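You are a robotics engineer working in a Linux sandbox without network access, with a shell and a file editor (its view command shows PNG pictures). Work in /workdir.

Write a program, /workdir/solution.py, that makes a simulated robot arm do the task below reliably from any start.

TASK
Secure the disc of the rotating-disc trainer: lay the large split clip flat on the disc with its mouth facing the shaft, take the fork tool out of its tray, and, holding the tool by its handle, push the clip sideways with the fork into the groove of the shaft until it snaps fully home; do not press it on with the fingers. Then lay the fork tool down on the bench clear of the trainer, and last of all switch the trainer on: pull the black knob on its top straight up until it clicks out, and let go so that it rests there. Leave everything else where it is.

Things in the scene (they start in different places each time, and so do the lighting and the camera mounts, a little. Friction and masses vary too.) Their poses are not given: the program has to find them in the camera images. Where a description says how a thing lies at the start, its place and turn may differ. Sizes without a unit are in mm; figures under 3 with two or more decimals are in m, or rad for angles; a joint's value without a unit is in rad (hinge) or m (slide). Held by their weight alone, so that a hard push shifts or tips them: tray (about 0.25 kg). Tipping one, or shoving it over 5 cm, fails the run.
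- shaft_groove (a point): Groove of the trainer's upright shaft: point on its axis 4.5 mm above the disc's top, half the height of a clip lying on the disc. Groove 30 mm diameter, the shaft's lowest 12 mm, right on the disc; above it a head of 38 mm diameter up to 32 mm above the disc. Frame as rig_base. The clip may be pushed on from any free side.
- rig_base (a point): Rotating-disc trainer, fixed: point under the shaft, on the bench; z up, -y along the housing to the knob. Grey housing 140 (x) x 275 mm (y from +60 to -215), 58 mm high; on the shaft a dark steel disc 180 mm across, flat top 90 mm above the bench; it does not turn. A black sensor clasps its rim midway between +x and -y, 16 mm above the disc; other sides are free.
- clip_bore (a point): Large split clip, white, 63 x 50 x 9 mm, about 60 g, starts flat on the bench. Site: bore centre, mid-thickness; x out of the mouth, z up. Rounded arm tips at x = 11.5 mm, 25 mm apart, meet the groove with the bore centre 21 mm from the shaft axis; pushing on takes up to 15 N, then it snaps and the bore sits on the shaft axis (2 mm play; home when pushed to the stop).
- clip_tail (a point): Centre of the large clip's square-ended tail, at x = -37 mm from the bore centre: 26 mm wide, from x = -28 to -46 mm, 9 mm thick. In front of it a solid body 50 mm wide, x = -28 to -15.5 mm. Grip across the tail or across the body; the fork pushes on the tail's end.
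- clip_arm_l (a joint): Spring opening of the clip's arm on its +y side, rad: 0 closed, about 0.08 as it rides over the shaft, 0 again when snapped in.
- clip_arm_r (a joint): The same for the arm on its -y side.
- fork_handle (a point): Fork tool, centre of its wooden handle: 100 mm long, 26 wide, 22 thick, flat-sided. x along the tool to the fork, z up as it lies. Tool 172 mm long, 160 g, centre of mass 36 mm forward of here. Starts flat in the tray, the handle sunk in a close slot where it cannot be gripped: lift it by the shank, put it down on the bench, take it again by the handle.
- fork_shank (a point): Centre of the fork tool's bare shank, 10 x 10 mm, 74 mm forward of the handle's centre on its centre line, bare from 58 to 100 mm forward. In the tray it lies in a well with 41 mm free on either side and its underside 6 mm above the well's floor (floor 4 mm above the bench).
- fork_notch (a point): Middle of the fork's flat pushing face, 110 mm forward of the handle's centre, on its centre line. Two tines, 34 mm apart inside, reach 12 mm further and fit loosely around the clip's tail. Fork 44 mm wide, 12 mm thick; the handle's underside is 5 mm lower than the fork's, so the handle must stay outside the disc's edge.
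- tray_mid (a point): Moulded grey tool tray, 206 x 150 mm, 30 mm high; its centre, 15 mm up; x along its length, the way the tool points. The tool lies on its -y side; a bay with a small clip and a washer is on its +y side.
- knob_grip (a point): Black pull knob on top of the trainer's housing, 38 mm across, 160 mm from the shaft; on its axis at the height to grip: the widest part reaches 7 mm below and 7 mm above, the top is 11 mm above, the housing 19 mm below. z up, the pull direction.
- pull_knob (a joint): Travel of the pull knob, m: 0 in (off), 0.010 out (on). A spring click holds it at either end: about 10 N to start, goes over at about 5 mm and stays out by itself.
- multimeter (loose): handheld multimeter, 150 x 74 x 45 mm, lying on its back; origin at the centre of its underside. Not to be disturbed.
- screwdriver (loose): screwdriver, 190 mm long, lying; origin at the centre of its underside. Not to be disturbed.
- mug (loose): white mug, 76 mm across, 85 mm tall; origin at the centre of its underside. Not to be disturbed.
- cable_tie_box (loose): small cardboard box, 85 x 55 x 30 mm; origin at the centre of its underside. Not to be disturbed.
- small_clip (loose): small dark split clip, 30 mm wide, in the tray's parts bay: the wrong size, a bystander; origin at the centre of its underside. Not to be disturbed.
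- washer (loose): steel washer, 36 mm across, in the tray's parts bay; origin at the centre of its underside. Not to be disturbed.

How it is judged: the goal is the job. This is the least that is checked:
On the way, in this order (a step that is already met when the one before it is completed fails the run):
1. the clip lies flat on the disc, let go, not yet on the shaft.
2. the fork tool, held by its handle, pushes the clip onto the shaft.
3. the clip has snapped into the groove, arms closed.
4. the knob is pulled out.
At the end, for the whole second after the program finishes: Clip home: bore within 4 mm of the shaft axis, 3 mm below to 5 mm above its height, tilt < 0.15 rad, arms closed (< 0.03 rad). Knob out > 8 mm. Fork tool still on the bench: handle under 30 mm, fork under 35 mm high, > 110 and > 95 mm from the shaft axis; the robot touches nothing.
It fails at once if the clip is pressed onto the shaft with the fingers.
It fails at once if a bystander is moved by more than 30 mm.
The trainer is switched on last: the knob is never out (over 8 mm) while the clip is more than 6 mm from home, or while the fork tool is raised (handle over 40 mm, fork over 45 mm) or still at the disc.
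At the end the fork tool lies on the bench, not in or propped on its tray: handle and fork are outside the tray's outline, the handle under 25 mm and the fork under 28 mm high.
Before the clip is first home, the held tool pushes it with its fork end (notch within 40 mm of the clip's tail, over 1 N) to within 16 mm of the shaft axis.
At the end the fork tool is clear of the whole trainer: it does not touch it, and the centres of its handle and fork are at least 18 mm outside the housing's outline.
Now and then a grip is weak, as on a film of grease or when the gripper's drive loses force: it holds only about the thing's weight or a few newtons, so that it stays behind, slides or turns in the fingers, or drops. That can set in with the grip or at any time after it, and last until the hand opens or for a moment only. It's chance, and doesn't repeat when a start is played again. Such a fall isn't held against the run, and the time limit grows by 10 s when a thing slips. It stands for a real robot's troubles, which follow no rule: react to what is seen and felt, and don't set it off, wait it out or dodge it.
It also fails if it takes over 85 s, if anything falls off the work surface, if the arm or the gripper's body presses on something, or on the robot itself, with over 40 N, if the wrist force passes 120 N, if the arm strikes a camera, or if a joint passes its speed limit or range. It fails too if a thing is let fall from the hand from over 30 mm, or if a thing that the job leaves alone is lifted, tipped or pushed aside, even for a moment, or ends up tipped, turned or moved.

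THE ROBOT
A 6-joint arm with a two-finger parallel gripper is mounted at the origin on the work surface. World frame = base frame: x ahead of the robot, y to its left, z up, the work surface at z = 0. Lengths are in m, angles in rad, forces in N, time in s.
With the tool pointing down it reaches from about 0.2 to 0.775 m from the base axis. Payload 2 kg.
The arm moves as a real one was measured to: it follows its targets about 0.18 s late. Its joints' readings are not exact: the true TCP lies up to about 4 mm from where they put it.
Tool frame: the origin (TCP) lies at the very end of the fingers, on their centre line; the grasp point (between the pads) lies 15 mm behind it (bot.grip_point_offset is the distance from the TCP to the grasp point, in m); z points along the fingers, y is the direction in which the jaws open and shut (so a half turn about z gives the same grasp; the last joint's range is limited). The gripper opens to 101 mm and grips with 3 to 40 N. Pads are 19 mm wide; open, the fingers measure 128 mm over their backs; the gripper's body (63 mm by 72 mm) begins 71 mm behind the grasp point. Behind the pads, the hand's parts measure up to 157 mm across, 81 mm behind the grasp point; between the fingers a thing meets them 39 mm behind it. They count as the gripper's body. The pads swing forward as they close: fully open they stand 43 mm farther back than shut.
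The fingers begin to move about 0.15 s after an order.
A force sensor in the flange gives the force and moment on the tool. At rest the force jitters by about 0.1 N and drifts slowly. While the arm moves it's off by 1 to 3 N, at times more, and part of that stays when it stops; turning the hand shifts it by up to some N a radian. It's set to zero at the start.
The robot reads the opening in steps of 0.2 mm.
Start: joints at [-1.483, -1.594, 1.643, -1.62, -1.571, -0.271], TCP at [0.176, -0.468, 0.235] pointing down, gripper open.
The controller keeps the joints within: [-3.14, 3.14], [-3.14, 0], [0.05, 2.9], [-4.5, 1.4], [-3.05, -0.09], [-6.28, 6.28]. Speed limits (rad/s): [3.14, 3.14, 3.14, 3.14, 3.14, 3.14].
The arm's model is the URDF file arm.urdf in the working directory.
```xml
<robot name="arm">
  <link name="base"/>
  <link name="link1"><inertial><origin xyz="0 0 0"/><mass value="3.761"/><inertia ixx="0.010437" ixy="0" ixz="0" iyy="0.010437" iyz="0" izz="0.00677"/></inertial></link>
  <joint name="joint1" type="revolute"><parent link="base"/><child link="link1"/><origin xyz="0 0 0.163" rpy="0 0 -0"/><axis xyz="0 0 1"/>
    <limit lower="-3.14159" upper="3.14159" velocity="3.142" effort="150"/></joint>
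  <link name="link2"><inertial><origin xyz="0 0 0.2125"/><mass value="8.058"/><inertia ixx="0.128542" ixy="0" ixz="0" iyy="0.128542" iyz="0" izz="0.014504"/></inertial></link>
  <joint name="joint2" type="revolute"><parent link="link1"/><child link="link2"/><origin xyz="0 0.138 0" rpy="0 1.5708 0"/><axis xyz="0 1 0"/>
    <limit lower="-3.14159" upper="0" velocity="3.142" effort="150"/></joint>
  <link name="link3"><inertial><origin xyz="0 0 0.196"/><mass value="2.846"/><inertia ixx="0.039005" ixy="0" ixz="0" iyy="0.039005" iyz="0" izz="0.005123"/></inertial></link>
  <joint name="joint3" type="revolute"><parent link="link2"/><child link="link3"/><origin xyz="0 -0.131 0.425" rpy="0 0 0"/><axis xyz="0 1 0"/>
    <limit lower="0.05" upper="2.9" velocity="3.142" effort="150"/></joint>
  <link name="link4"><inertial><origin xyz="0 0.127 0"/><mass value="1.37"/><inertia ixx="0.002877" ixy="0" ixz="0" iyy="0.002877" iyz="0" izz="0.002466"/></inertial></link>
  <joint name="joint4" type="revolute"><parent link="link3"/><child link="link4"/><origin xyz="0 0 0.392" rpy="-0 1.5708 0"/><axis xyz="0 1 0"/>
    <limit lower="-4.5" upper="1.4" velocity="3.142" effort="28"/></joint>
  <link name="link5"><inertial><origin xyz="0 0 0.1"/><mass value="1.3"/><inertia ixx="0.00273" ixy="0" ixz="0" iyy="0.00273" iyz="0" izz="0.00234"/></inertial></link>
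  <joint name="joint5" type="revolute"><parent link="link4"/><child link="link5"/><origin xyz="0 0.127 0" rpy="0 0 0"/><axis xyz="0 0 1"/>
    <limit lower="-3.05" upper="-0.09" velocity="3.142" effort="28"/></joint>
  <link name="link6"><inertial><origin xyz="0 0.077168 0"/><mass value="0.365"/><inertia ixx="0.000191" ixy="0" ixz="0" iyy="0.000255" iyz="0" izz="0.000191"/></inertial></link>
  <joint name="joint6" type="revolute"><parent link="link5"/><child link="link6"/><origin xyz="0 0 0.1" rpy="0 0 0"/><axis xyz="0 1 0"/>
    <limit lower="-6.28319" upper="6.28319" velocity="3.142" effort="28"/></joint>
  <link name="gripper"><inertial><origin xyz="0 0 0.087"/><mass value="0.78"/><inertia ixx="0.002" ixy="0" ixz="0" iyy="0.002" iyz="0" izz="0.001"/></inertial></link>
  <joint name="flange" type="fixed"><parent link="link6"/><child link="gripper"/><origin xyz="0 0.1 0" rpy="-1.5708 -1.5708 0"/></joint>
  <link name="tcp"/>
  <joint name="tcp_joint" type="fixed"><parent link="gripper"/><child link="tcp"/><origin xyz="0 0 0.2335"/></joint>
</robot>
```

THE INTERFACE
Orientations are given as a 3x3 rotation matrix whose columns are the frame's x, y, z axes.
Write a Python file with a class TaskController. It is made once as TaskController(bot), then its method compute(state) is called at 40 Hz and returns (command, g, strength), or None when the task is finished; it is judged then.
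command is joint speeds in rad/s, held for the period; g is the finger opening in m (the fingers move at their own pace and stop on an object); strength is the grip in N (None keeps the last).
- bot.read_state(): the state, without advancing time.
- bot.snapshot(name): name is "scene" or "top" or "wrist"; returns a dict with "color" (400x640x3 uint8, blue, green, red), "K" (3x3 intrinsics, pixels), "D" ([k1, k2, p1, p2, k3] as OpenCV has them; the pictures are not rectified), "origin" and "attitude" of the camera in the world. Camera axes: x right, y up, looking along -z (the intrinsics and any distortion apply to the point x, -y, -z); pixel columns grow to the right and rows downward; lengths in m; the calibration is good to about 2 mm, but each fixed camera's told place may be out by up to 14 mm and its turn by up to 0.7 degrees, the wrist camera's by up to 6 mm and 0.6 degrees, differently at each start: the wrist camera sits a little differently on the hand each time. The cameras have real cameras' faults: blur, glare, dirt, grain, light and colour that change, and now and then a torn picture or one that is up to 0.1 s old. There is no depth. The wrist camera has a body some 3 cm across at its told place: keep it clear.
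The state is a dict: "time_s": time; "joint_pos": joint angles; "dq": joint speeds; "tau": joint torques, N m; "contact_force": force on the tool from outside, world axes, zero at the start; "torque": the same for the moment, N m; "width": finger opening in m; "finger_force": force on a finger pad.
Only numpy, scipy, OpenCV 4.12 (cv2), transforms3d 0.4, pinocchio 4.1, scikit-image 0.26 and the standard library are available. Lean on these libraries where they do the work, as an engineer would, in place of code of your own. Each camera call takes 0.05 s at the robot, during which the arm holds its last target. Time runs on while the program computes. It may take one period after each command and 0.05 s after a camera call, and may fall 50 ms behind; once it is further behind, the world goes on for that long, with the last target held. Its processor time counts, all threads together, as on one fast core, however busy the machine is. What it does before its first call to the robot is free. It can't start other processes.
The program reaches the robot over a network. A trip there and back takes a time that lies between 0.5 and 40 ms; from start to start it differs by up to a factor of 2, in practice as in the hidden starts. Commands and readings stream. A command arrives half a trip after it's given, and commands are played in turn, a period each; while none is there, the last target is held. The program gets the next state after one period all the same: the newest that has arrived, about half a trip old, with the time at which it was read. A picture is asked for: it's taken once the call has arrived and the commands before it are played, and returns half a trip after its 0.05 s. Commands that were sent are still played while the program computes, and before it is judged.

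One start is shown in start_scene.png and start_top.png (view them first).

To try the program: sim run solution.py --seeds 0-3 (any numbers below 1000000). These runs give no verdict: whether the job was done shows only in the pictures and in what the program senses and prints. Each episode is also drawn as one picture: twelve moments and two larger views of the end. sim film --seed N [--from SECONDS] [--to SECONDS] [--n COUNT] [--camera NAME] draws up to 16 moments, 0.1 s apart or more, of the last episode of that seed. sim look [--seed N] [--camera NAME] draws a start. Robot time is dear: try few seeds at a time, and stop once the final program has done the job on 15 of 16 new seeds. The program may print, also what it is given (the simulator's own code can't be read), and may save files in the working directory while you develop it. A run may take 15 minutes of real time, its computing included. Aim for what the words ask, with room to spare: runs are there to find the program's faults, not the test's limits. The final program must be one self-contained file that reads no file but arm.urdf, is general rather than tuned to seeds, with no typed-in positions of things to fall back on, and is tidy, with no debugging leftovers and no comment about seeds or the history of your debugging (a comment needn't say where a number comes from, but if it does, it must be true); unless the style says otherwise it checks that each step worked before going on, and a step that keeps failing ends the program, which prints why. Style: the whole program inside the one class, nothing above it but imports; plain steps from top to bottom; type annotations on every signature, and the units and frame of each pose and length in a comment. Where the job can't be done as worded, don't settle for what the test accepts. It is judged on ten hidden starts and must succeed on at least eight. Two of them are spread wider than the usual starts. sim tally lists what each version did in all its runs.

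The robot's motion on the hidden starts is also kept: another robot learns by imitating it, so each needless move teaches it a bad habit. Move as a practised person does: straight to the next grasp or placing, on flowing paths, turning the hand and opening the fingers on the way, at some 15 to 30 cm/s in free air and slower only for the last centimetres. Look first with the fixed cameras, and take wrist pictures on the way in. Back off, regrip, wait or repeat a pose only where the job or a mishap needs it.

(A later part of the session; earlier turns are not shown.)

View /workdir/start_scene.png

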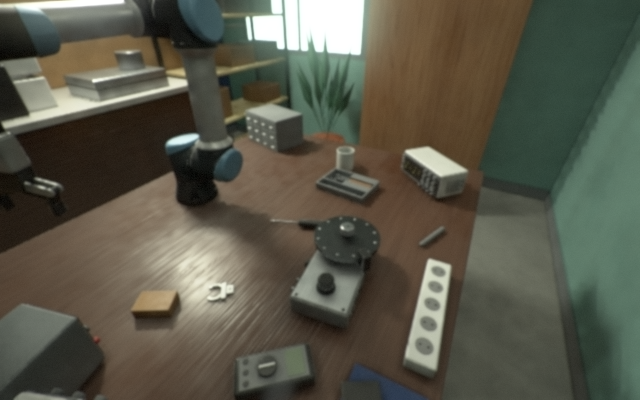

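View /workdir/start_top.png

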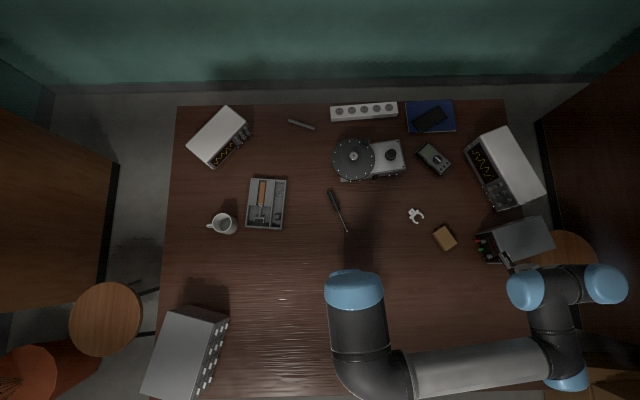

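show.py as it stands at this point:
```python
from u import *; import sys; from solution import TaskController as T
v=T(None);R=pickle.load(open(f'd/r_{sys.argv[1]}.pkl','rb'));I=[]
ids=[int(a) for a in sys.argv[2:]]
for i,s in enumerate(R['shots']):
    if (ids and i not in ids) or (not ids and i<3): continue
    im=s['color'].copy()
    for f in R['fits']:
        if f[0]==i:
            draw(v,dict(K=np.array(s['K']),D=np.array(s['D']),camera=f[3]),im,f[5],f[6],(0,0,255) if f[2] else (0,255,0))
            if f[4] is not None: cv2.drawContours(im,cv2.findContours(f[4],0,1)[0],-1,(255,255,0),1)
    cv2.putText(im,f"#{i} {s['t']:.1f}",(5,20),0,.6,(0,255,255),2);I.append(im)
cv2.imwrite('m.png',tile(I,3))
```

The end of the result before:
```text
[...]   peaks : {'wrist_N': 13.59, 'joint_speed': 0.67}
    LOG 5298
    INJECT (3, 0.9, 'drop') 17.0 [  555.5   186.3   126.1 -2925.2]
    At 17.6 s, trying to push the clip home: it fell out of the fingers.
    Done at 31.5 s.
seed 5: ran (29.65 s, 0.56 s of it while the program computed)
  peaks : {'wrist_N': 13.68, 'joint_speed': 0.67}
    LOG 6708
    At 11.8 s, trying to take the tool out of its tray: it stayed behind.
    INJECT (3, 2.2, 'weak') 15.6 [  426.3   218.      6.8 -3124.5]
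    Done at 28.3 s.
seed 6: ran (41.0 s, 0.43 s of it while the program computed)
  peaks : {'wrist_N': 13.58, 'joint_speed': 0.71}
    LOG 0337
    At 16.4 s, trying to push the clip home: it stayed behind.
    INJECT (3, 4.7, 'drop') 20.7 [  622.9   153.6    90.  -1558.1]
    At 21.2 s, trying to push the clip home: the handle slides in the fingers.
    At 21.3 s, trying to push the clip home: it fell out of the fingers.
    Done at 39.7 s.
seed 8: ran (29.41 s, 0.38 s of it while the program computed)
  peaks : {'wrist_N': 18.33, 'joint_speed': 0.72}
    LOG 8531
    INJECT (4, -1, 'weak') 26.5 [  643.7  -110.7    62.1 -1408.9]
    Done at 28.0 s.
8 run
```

```bash
cd /workdir; grep -A45 "LOG 0337" o.txt | tail -32 | head -26; sim film --seed 6 --from 20.3 --to 36 --n 16 --camera scene; sed -i 's/TRIES = 4/TRIES = 6/' solution.py; cat > fault.py <<'E'
Dev=TaskController
class TaskController(Dev):
    F=FAULTS
    t0=None; on=False; done=False
    def take(s,pose,along,*a,**k):
        if not s.on: s.t0=None
        yield from super().take(pose,along,*a,**k)
        n=1 if along<0 else 2 if along>.06 else 3 if along>0 else 4
        if n==s.F[s.name][0]: s.t0=s.state['time_s']+s.F[s.name][1]
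    def compute(s,st):
        if s.on and s.F[s.name][2]=='weak' and st['finger_force']>.5: st=dict(st,finger_force=s.strength)
        out=super().compute(st)
        if out is None or s.t0 is None or s.done or st['time_s']<s.t0 or not (s.holding or s.on): return out
        kind=s.F[s.name][2]
        if not s.on: s.on=True; s.w=st['width']; print('INJECT',s.F[s.name],round(st['time_s'],1),s.hand()*1000)
        if out[1]>s.w+.002 or (kind=='drop' and st['time_s']>s.t0+.2): s.on=False; s.done=True; return out
        return (out[0],s.w+.005,out[2]) if kind=='drop' else (out[0],out[1],3.0)
E
. inj.sh; inj 1-5,7,8,10 "{'2601':(1,1.5,'drop'),'1043':(2,.85,'weak'),'3142':(2,.85,'drop'),'5298':(1,1.9,'drop'),'6708':(3,2.4,'weak'),'7386':(3,4.9,'drop'),'8531':(2,1.1,'weak'),'4168':(2,1.0,'drop')}" | grep -v "_edges\|creep"
```

```text
     17.0 #10 ['tool_edges']  q=0.93 [  536.1   209.9     0.  -2826.1] 
     19.5 #11 ['fork_edges'] hand q=0.83 [-24.6   0.1  -2.6  -1.9] [-25.    0.   -2.7   0. ]
    INJECT (3, 4.7, 'drop') 20.7 [  622.9   153.6    90.  -1558.1]
     21.1 #12 ['fork_edges'] hand q=0.57 [-51.5  -2.5 -10.    8.3] [-24.6   0.   -2.7   0. ]
     21.2 #13 ['fork_edges'] hand q=0.65 [-70.    1.2   0.8 -16.9] [-51.5   0.   -2.7   0. ]
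    At 21.2 s, trying to push the clip home: the handle slides in the fingers.
    At 21.3 s, trying to push the clip home: it fell out of the fingers.
     22.2 #14 ['tool_edges']  q=0.79 [  612.5   204.5     0.  -1540.1] 
     22.2 #14 ['tool_edges']  q=0.81 [  612.4   204.5     0.  -1539.2] 
     23.2 #15 ['tool_edges']  q=0.75 [  612.4   205.2     0.  -1551.3] 
     24.6 #16 ['fork_edges'] hand q=0.81 [-71.7  -0.7  -8.3   1.2] [-71.   0.  -5.   0.]
     creep [ 0.  0. -1.] True moved 8.3
     26.3 #17 ['tool_edges']  q=0.87 [  533.8   209.6     0.  -2829.6] 
     27.7 #18 ['tool_edges']  q=0.93 [  534.9   210.1     0.  -2827.4] 
     30.3 #19 ['fork_edges'] hand q=0.91 [-24.5  -0.   -2.7  -1.6] [-25.    0.   -2.7   0. ]
     creep [ 0. -1.  0.] True moved 3.3
     32.5 #20 ['fork_edges'] hand q=0.96 [-24.8  -0.1  -3.4  -0.7] [-24.5   0.   -2.7   0. ]
     creep [ 0.  0. -1.] True moved 13.2
     34.6 #21 ['tool_edges']  q=0.78 [  626.7   251.4     0.  -1536.3] 
     37.3 #22 ['panel_edges']  q=0.98 [626.9 -11.3   0.   20.9] 
     39.7 #23 ['panel_edges']  q=0.86 [626.1 -10.9   0.   23.5] 
     39.7 #23 ['knob_edges']  q=1.00 [626.2 -10.9  14.9  23.6] 
    Done at 39.7 s.
seed 8: ran (29.41 s, 0.38 s of it while the program computed)
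  peaks (forces smoothed over 0.04 s; joint_speed as a share of its limit): {'wrist_N': 18.33, 'joint_speed': 0.72}
  printed:
picture: /workdir/pics/part_0_6.png
seed 1: stopped at 10.89 s: the arm or the gripper's body pressed on something with over 40 N (gripper body on rig_c0) (10.89 s, 0.64 s of it while the program computed)
  peaks : {'wrist_N': 66.75, 'joint_speed': 0.52}
    LOG 2601
    INJECT (1, 1.5, 'drop') 5.5 [ 526.4 -203.7  140.  -538.1]
    At 6.1 s, trying to lay the clip on the disc: it fell out of the fingers.
    At 9.1 s, trying to lay the clip on the disc: the hand met something hard.
    At 10.8 s, trying to lay the clip on the disc: the hand met something hard.
seed 2: ran (35.93 s, 0.67 s of it while the program computed)
  peaks : {'wrist_N': 29.18, 'joint_speed': 0.73}
    LOG 1043
    INJECT (2, 0.85, 'weak') 12.5 [  377.7   382.5    50.6 -3273.8]
    At 12.6 s, trying to take the tool out of its tray: it fell out of the fingers.
    Done at 34.5 s.
seed 3: ran (36.75 s, 0.67 s of it while the program computed)
  peaks : {'wrist_N': 21.0, 'joint_speed': 0.6}
    LOG 3142
    INJECT (2, 0.85, 'drop') 11.9 [  413.9   411.5    50.6 -3370.6]
    At 12.4 s, trying to take the tool out of its tray: it fell out of the fingers.
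    At 18.1 s, trying to take the tool out of its tray: it stayed behind.
    At 22.1 s, trying to take the tool out of its tray: it stayed behind.
    At 26.7 s, trying to take the tool out of its tray: the shank turned in the fingers.
    At 31.1 s, trying to take the tool out of its tray: the shank turned in the fingers.
    At 35.4 s, trying to take the tool out of its tray: the shank turned in the fingers.
    Stopped at 35.4 s: could not take the tool out of its tray in 6 tries.
seed 4: ran (33.75 s, 0.47 s of it while the program computed)
  peaks : {'wrist_N': 13.58, 'joint_speed': 0.67}
    LOG 5298
    INJECT (1, 1.9, 'drop') 5.8 [  603.5   -14.2   140.1 -1602.1]
    At 6.3 s, trying to lay the clip on the disc: it fell out of the fingers.
    At 19.6 s, trying to push the clip home: it stayed behind.
    Done at 32.4 s.
seed 5: ran (38.03 s, 0.59 s of it while the program computed)
  peaks : {'wrist_N': 16.79, 'joint_speed': 0.67}
    LOG 6708
    INJECT (3, 2.4, 'weak') 18.8 [  640.3   213.2    90.7 -1588.7]
    At 20.3 s, trying to push the clip home: the fork did not feel the clip's stop where it should be.
    Done at 36.6 s.
seed 7: ran (35.78 s, 0.61 s of it while the program computed)
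  peaks : {'wrist_N': 122.57, 'joint_speed': 0.71}
    LOG 7386
    INJECT (3, 4.9, 'drop') 21.6 [  633.6   182.8    98.7 -1603.2]
    At 22.2 s, trying to lay the tool down: it fell out of the fingers.
    At 27.8 s, trying to lay the tool down: the fingers got no hold.
    At 32.1 s, trying to lay the tool down: it stayed behind.
    At 32.9 s, trying to lay the tool down: the tool is not where it was.
    At 35.1 s, trying to lay the tool down: the hand met something hard.
    At 35.5 s, trying to lay the tool down: the hand met something hard.
    Stopped at 35.5 s: could not lay the tool down in 6 tries.
seed 8: ran (44.83 s, 0.81 s of it while the program computed)
  peaks : {'wrist_N': 60.36, 'joint_speed': 0.72}
    LOG 8531
    INJECT (2, 1.1, 'weak') 12.7 [  465.7   294.9    51.1 -3047.1]
    At 12.8 s, trying to take the tool out of its tray: it fell out of the fingers.
    At 19.0 s, trying to take the tool out of its tray: the shank turned in the fingers.
    At 23.0 s, trying to take the tool out of its tray: the shank turned in the fingers.
    At 24.5 s, trying to take the tool out of its tray: the hand met something hard.
    Done at 43.4 s.
seed 10: ran (36.27 s, 0.78 s of it while the program computed)
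  peaks : {'wrist_N': 14.91, 'joint_speed': 0.57}
    LOG 4168
    INJECT (2, 1.0, 'drop') 11.5 [  516.9   277.6    50.9 -2830.6]
    At 11.9 s, trying to take the tool out of its tray: it fell out of the fingers.
    Done at 34.9 s.
8 run
```

```bash
cd /workdir; grep -v "drawn" o.txt | awk '/^seed/{p=($2=="1:"||$2=="3:"||$2=="7:"||$2=="8:")} p' | awk '/INJECT/{q=1} /^seed/{q=0;print} q' | cut -c1-150 | head -120; python show.py 3142 8 9 10 11 12 13 14 15 16 17 18 19; cp m.png m2.png;  python show.py 7386 11 12 13 14 15 16 17 18 19 20 21 22; cp m.png m3.png; python show.py 8531 8 9 10 11 12 13 14 15 16 17 18 19
```

View /workdir/m2.png

View /workdir/m3.png

View /workdir/m.png

```text
seed 1: stopped at 10.89 s: the arm or the gripper's body pressed on something with over 40 N (gripper body on rig_c0) (10.89 s, 0.64 s of it while th
    INJECT (1, 1.5, 'drop') 5.5 [ 526.4 -203.7  140.  -538.1]
    At 6.1 s, trying to lay the clip on the disc: it fell out of the fingers.
     7.1 #4 ['clip_edges']  q=0.67 [  532.5  -136.7     0.  -1797.7] 
     7.1 #4 ['clip_edges']  q=0.67 [  532.6  -136.7     0.  -1798.2] 
     7.1 #4 ['clip_edges']  q=0.38 [ 610.9  -68.5   58.  1506.1] 
     8.3 #5 ['clip_edges']  q=0.78 [  533.3  -137.3     0.  -1797.5] 
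    At 9.1 s, trying to lay the clip on the disc: the hand met something hard.
     9.9 #6 ['clip_edges']  q=0.78 [  533.3  -137.3     0.  -1796.8] 
    At 10.8 s, trying to lay the clip on the disc: the hand met something hard.
seed 3: ran (36.75 s, 0.67 s of it while the program computed)
    INJECT (2, 0.85, 'drop') 11.9 [  413.9   411.5    50.6 -3370.6]
    At 12.4 s, trying to take the tool out of its tray: it fell out of the fingers.
     13.6 #8 ['tool_edges']  q=0.88 [ 473.9  325.3   15.  2824.6] 
     13.6 #8 ['tool_edges']  q=0.88 [ 473.9  325.3   15.  2824.6] 
     14.7 #9 ['tool_edges']  q=0.50 [ 471.2  324.3   15.  2807.9] 
     14.8 #10 ['fork_edges']  q=0.66 [ 468.4  319.7   21.2 2756.1] 
     creep [ 0.  0. -1.] True moved 19.1
    At 18.1 s, trying to take the tool out of its tray: it stayed behind.
     18.7 #11 ['tool_edges']  q=0.50 [ 469.2  325.6   21.2 2836.6] 
     18.8 #12 ['tool_edges']  q=0.48 [ 469.2  325.6   21.2 2835.9] 
     18.9 #13 ['tool_edges']  q=0.53 [ 468.4  321.3   21.2 2799.3] 
     19.0 #14 ['fork_edges']  q=0.59 [ 468.4  318.3   18.6 2772.2] 
     creep [ 0.  0. -1.] True moved 17.5
    At 22.1 s, trying to take the tool out of its tray: it stayed behind.
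     22.6 #15 ['tool_edges']  q=0.56 [ 472.7  318.5   18.6 2664.6] 
     22.7 #16 ['fork_edges']  q=0.66 [ 473.7  319.4   13.4 2667.8] 
     creep [ 0.  0. -1.] True moved 11.9
     25.6 #17 ['fork_edges'] hand q=0.45 [-65.9   1.  -11.9  11.6] [-76.    0.  -16.9   0. ]
     25.6 #18 ['fork_edges'] hand q=0.45 [-67.1  -0.2 -15.6  23.4] [-65.9   0.  -16.9   0. ]
     creep [ 0.  0. -1.] True moved 10.0
    At 26.7 s, trying to take the tool out of its tray: the shank turned in the fingers.
     27.4 #19 ['tool_edges']  q=0.52 [ 487.   315.1   13.4 2684.5] 
     27.5 #20 ['fork_edges']  q=0.47 [ 490.2  318.4    9.2 2729.4] 
     creep [ 0.  0. -1.] True moved 7.8
     29.9 #21 ['fork_edges'] hand q=0.44 [-60.8  -2.5 -23.8  38.4] [-76.   0. -21.   0.]
     30.0 #22 ['fork_edges'] hand q=0.41 [-63.4  -2.2 -23.   33. ] [-60.8   0.  -21.    0. ]
     creep [ 0.  0. -1.] True moved 10.1
    At 31.1 s, trying to take the tool out of its tray: the shank turned in the fingers.
     31.8 #23 ['tool_edges']  q=0.37 [ 499.8  313.4    9.2 2800.2] 
     31.9 #24 ['tool_edges']  q=0.37 [ 500.4  313.3    9.2 2802. ] 
     31.9 #25 ['tool_edges']  q=0.37 [ 501.   313.3    9.2 2804.5] 
     32.0 #26 ['fork_edges']  q=0.33 [ 499.5  307.9    8.  2747.2] 
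     creep [ 0.  0. -1.] True moved 6.4
     34.3 #27 ['fork_edges'] hand q=0.41 [-61.    2.2 -16.2  -2.7] [-76.    0.  -22.3   0. ]
     34.4 #28 ['fork_edges'] hand q=0.41 [-60.9   3.3 -18.2 -20. ] [-61.    0.  -22.3   0. ]
     creep [ 0.  0. -1.] True moved 9.3
    At 35.4 s, trying to take the tool out of its tray: the shank turned in the fingers.
    Stopped at 35.4 s: could not take the tool out of its tray in 6 tries.
seed 7: ran (35.78 s, 0.61 s of it while the program computed)
    INJECT (3, 4.9, 'drop') 21.6 [  633.6   182.8    98.7 -1603.2]
    At 22.2 s, trying to lay the tool down: it fell out of the fingers.
     23.3 #12 ['tool_edges']  q=0.53 [  607.    236.1    15.  -1184.6] 
     23.3 #12 ['tool_edges']  q=0.53 [  607.    236.1    15.  -1184.6] 
     24.4 #13 ['tool_edges']  q=0.44 [  599.    248.8    15.  -1463.2] 
     24.5 #14 ['tool_edges']  q=0.42 [  600.3   249.4    15.  -1484.2] 
     24.6 #15 ['tool_edges']  q=0.45 [  600.6   249.8    15.  -1481.5] 
     24.7 #16 ['fork_edges']  q=0.53 [  601.4   246.3    26.7 -1456.9] 
     creep [ 0.  0. -1.] False moved 20.5
    At 27.8 s, trying to lay the tool down: the fingers got no hold.
     28.6 #17 ['tool_edges']  q=0.51 [  600.5   243.2    26.7 -1490.9] 
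     28.7 #18 ['fork_edges']  q=0.61 [  600.1   241.1    33.6 -1476.7] 
     creep [ 0.  0. -1.] False moved 21.5
    At 32.1 s, trying to lay the tool down: it stayed behind.
     32.8 #19 ['tool_edges']  q=0.26 [  588.1   221.1    33.6 -1733.5] 
     32.9 #20 ['tool_edges']  q=0.25 [  605.8   227.4    33.6 -1159.2] 
     32.9 #21 ['tool_edges']  q=0.34 [  563.3   281.3    33.6 -1182.1] 
    At 32.9 s, trying to lay the tool down: the tool is not where it was.
     33.8 #22 ['tool_edges']  q=0.74 [  646.7   193.4     0.  -2535.8] 
     33.8 #22 ['tool_edges']  q=0.74 [  646.7   193.4     0.  -2535.8] 
     35.1 #23 ['tool_edges']  q=0.95 [  647.2   193.3     0.  -2524.9] 
    At 35.1 s, trying to lay the tool down: the hand met something hard.
     35.5 #24 ['tool_edges']  q=0.96 [  647.3   193.4     0.  -2523.4] 
    At 35.5 s, trying to lay the tool down: the hand met something hard.
    Stopped at 35.5 s: could not lay the tool down in 6 tries.
seed 8: ran (44.83 s, 0.81 s of it while the program computed)
    INJECT (2, 1.1, 'weak') 12.7 [  465.7   294.9    51.1 -3047.1]
    At 12.8 s, trying to take the tool out of its tray: it fell out of the fingers.
     14.0 #8 ['tool_edges']  q=0.53 [  497.5   263.2    15.  -2914.6] 
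     14.0 #8 ['tool_edges']  q=0.53 [  497.5   263.2    15.  -2914.6] 
     14.9 #9 ['tool_edges']  q=0.46 [  507.3   264.2    15.  -2930.9] 
     15.0 #10 ['tool_edges']  q=0.49 [  507.3   264.     15.  -2933.4] 
     15.1 #11 ['tool_edges']  q=0.50 [  509.7   264.4    15.  -2935.6] 
     15.1 #12 ['fork_edges']  q=0.54 [  510.1   267.7    10.9 -2904.8] 
     creep [ 0.  0. -1.] True moved 9.3
     17.6 #13 ['fork_edges'] hand q=0.47 [-67.   -0.8 -31.2  14.7] [-76.    0.  -19.4   0. ]
     17.7 #14 ['fork_edges'] hand q=0.49 [-68.5  -1.1 -29.9  18.9] [-67.    0.  -19.4   0. ]
     creep [ 0.  0. -1.] True moved 10.9
    At 19.0 s, trying to take the tool out of its tray: the shank turned in the fingers.
     19.7 #15 ['tool_edges']  q=0.47 [  516.3   267.1    10.9 -2964.6] 
     19.8 #16 ['tool_edges']  q=0.50 [  515.2   266.8    10.9 -2965.5] 
     19.8 #17 ['tool_edges']  q=0.44 [  515.6   267.     10.9 -2963.2] 
     19.9 #18 ['fork_edges']  q=0.57 [  518.1   271.7     4.1 -2923.9] 
     creep [ 0.  0. -1.] True moved 2.2
     21.8 #19 ['fork_edges'] hand q=0.42 [-64.9  -0.9 -26.3  26.7] [-76.    0.  -26.2   0. ]
     21.9 #20 ['fork_edges'] hand q=0.37 [-64.4  -1.2 -26.1  29.7] [-64.9   0.  -26.2   0. ]
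     creep [ 0.  0. -1.] True moved 9.8
    At 23.0 s, trying to take the tool out of its tray: the shank turned in the fingers.
     23.7 #21 ['tool_edges']  q=0.54 [  518.4   270.5     4.1 -2984.9] 
     23.8 #22 ['fork_edges']  q=0.49 [  520.7   277.8    -0.7 -2919.2] 
     creep [ 0.  0. -1.] True moved 0.0
    At 24.5 s, trying to take the tool out of its tray: the hand met something hard.
     25.1 #23 ['tool_edges']  q=0.51 [  520.2   268.5    -0.7 -3098. ] 
     25.2 #24 ['fork_edges']  q=0.63 [  520.3   263.2     7.9 -3146.4] 
     creep [ 0.  0. -1.] True moved 4.9
     27.6 #25 ['fork_edges'] hand q=0.75 [-76.2  -1.4 -21.7  21.4] [-76.    0.  -22.4   0. ]
     creep [ 0.  0. -1.] True moved 11.4
     29.4 #26 ['tool_edges']  q=0.69 [  401.3   140.1     0.  -2989.1] 
     30.8 #27 ['tool_edges']  q=0.93 [  397.9   137.      0.  -3022.2] 
     33.5 #28 ['fork_edges'] hand q=0.80 [-24.5  -0.2  -0.5   0.9] [-25.    0.   -2.7   0. ]
     creep [ 0.2 -1.   0. ] True moved 3.1
     35.8 #29 ['fork_edges'] hand q=0.92 [-24.9  -0.4  -1.7   1.4] [-24.5   0.   -2.7   0. ]
     creep [ 0.  0. -1.] True moved 13.7
     38.3 #30 ['tool_edges']  q=0.90 [  350.1   197.7     0.  -1408. ] 
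     41.0 #31 ['panel_edges']  q=1.00 [617.5  47.1   0.  162.2] 
     43.4 #32 ['panel_edges']  q=0.98 [617.6  47.3   0.  161.5] 
     43.4 #32 ['knob_edges']  q=0.88 [617.7  47.4  13.9 162.6] 
    Done at 43.4 s.
```

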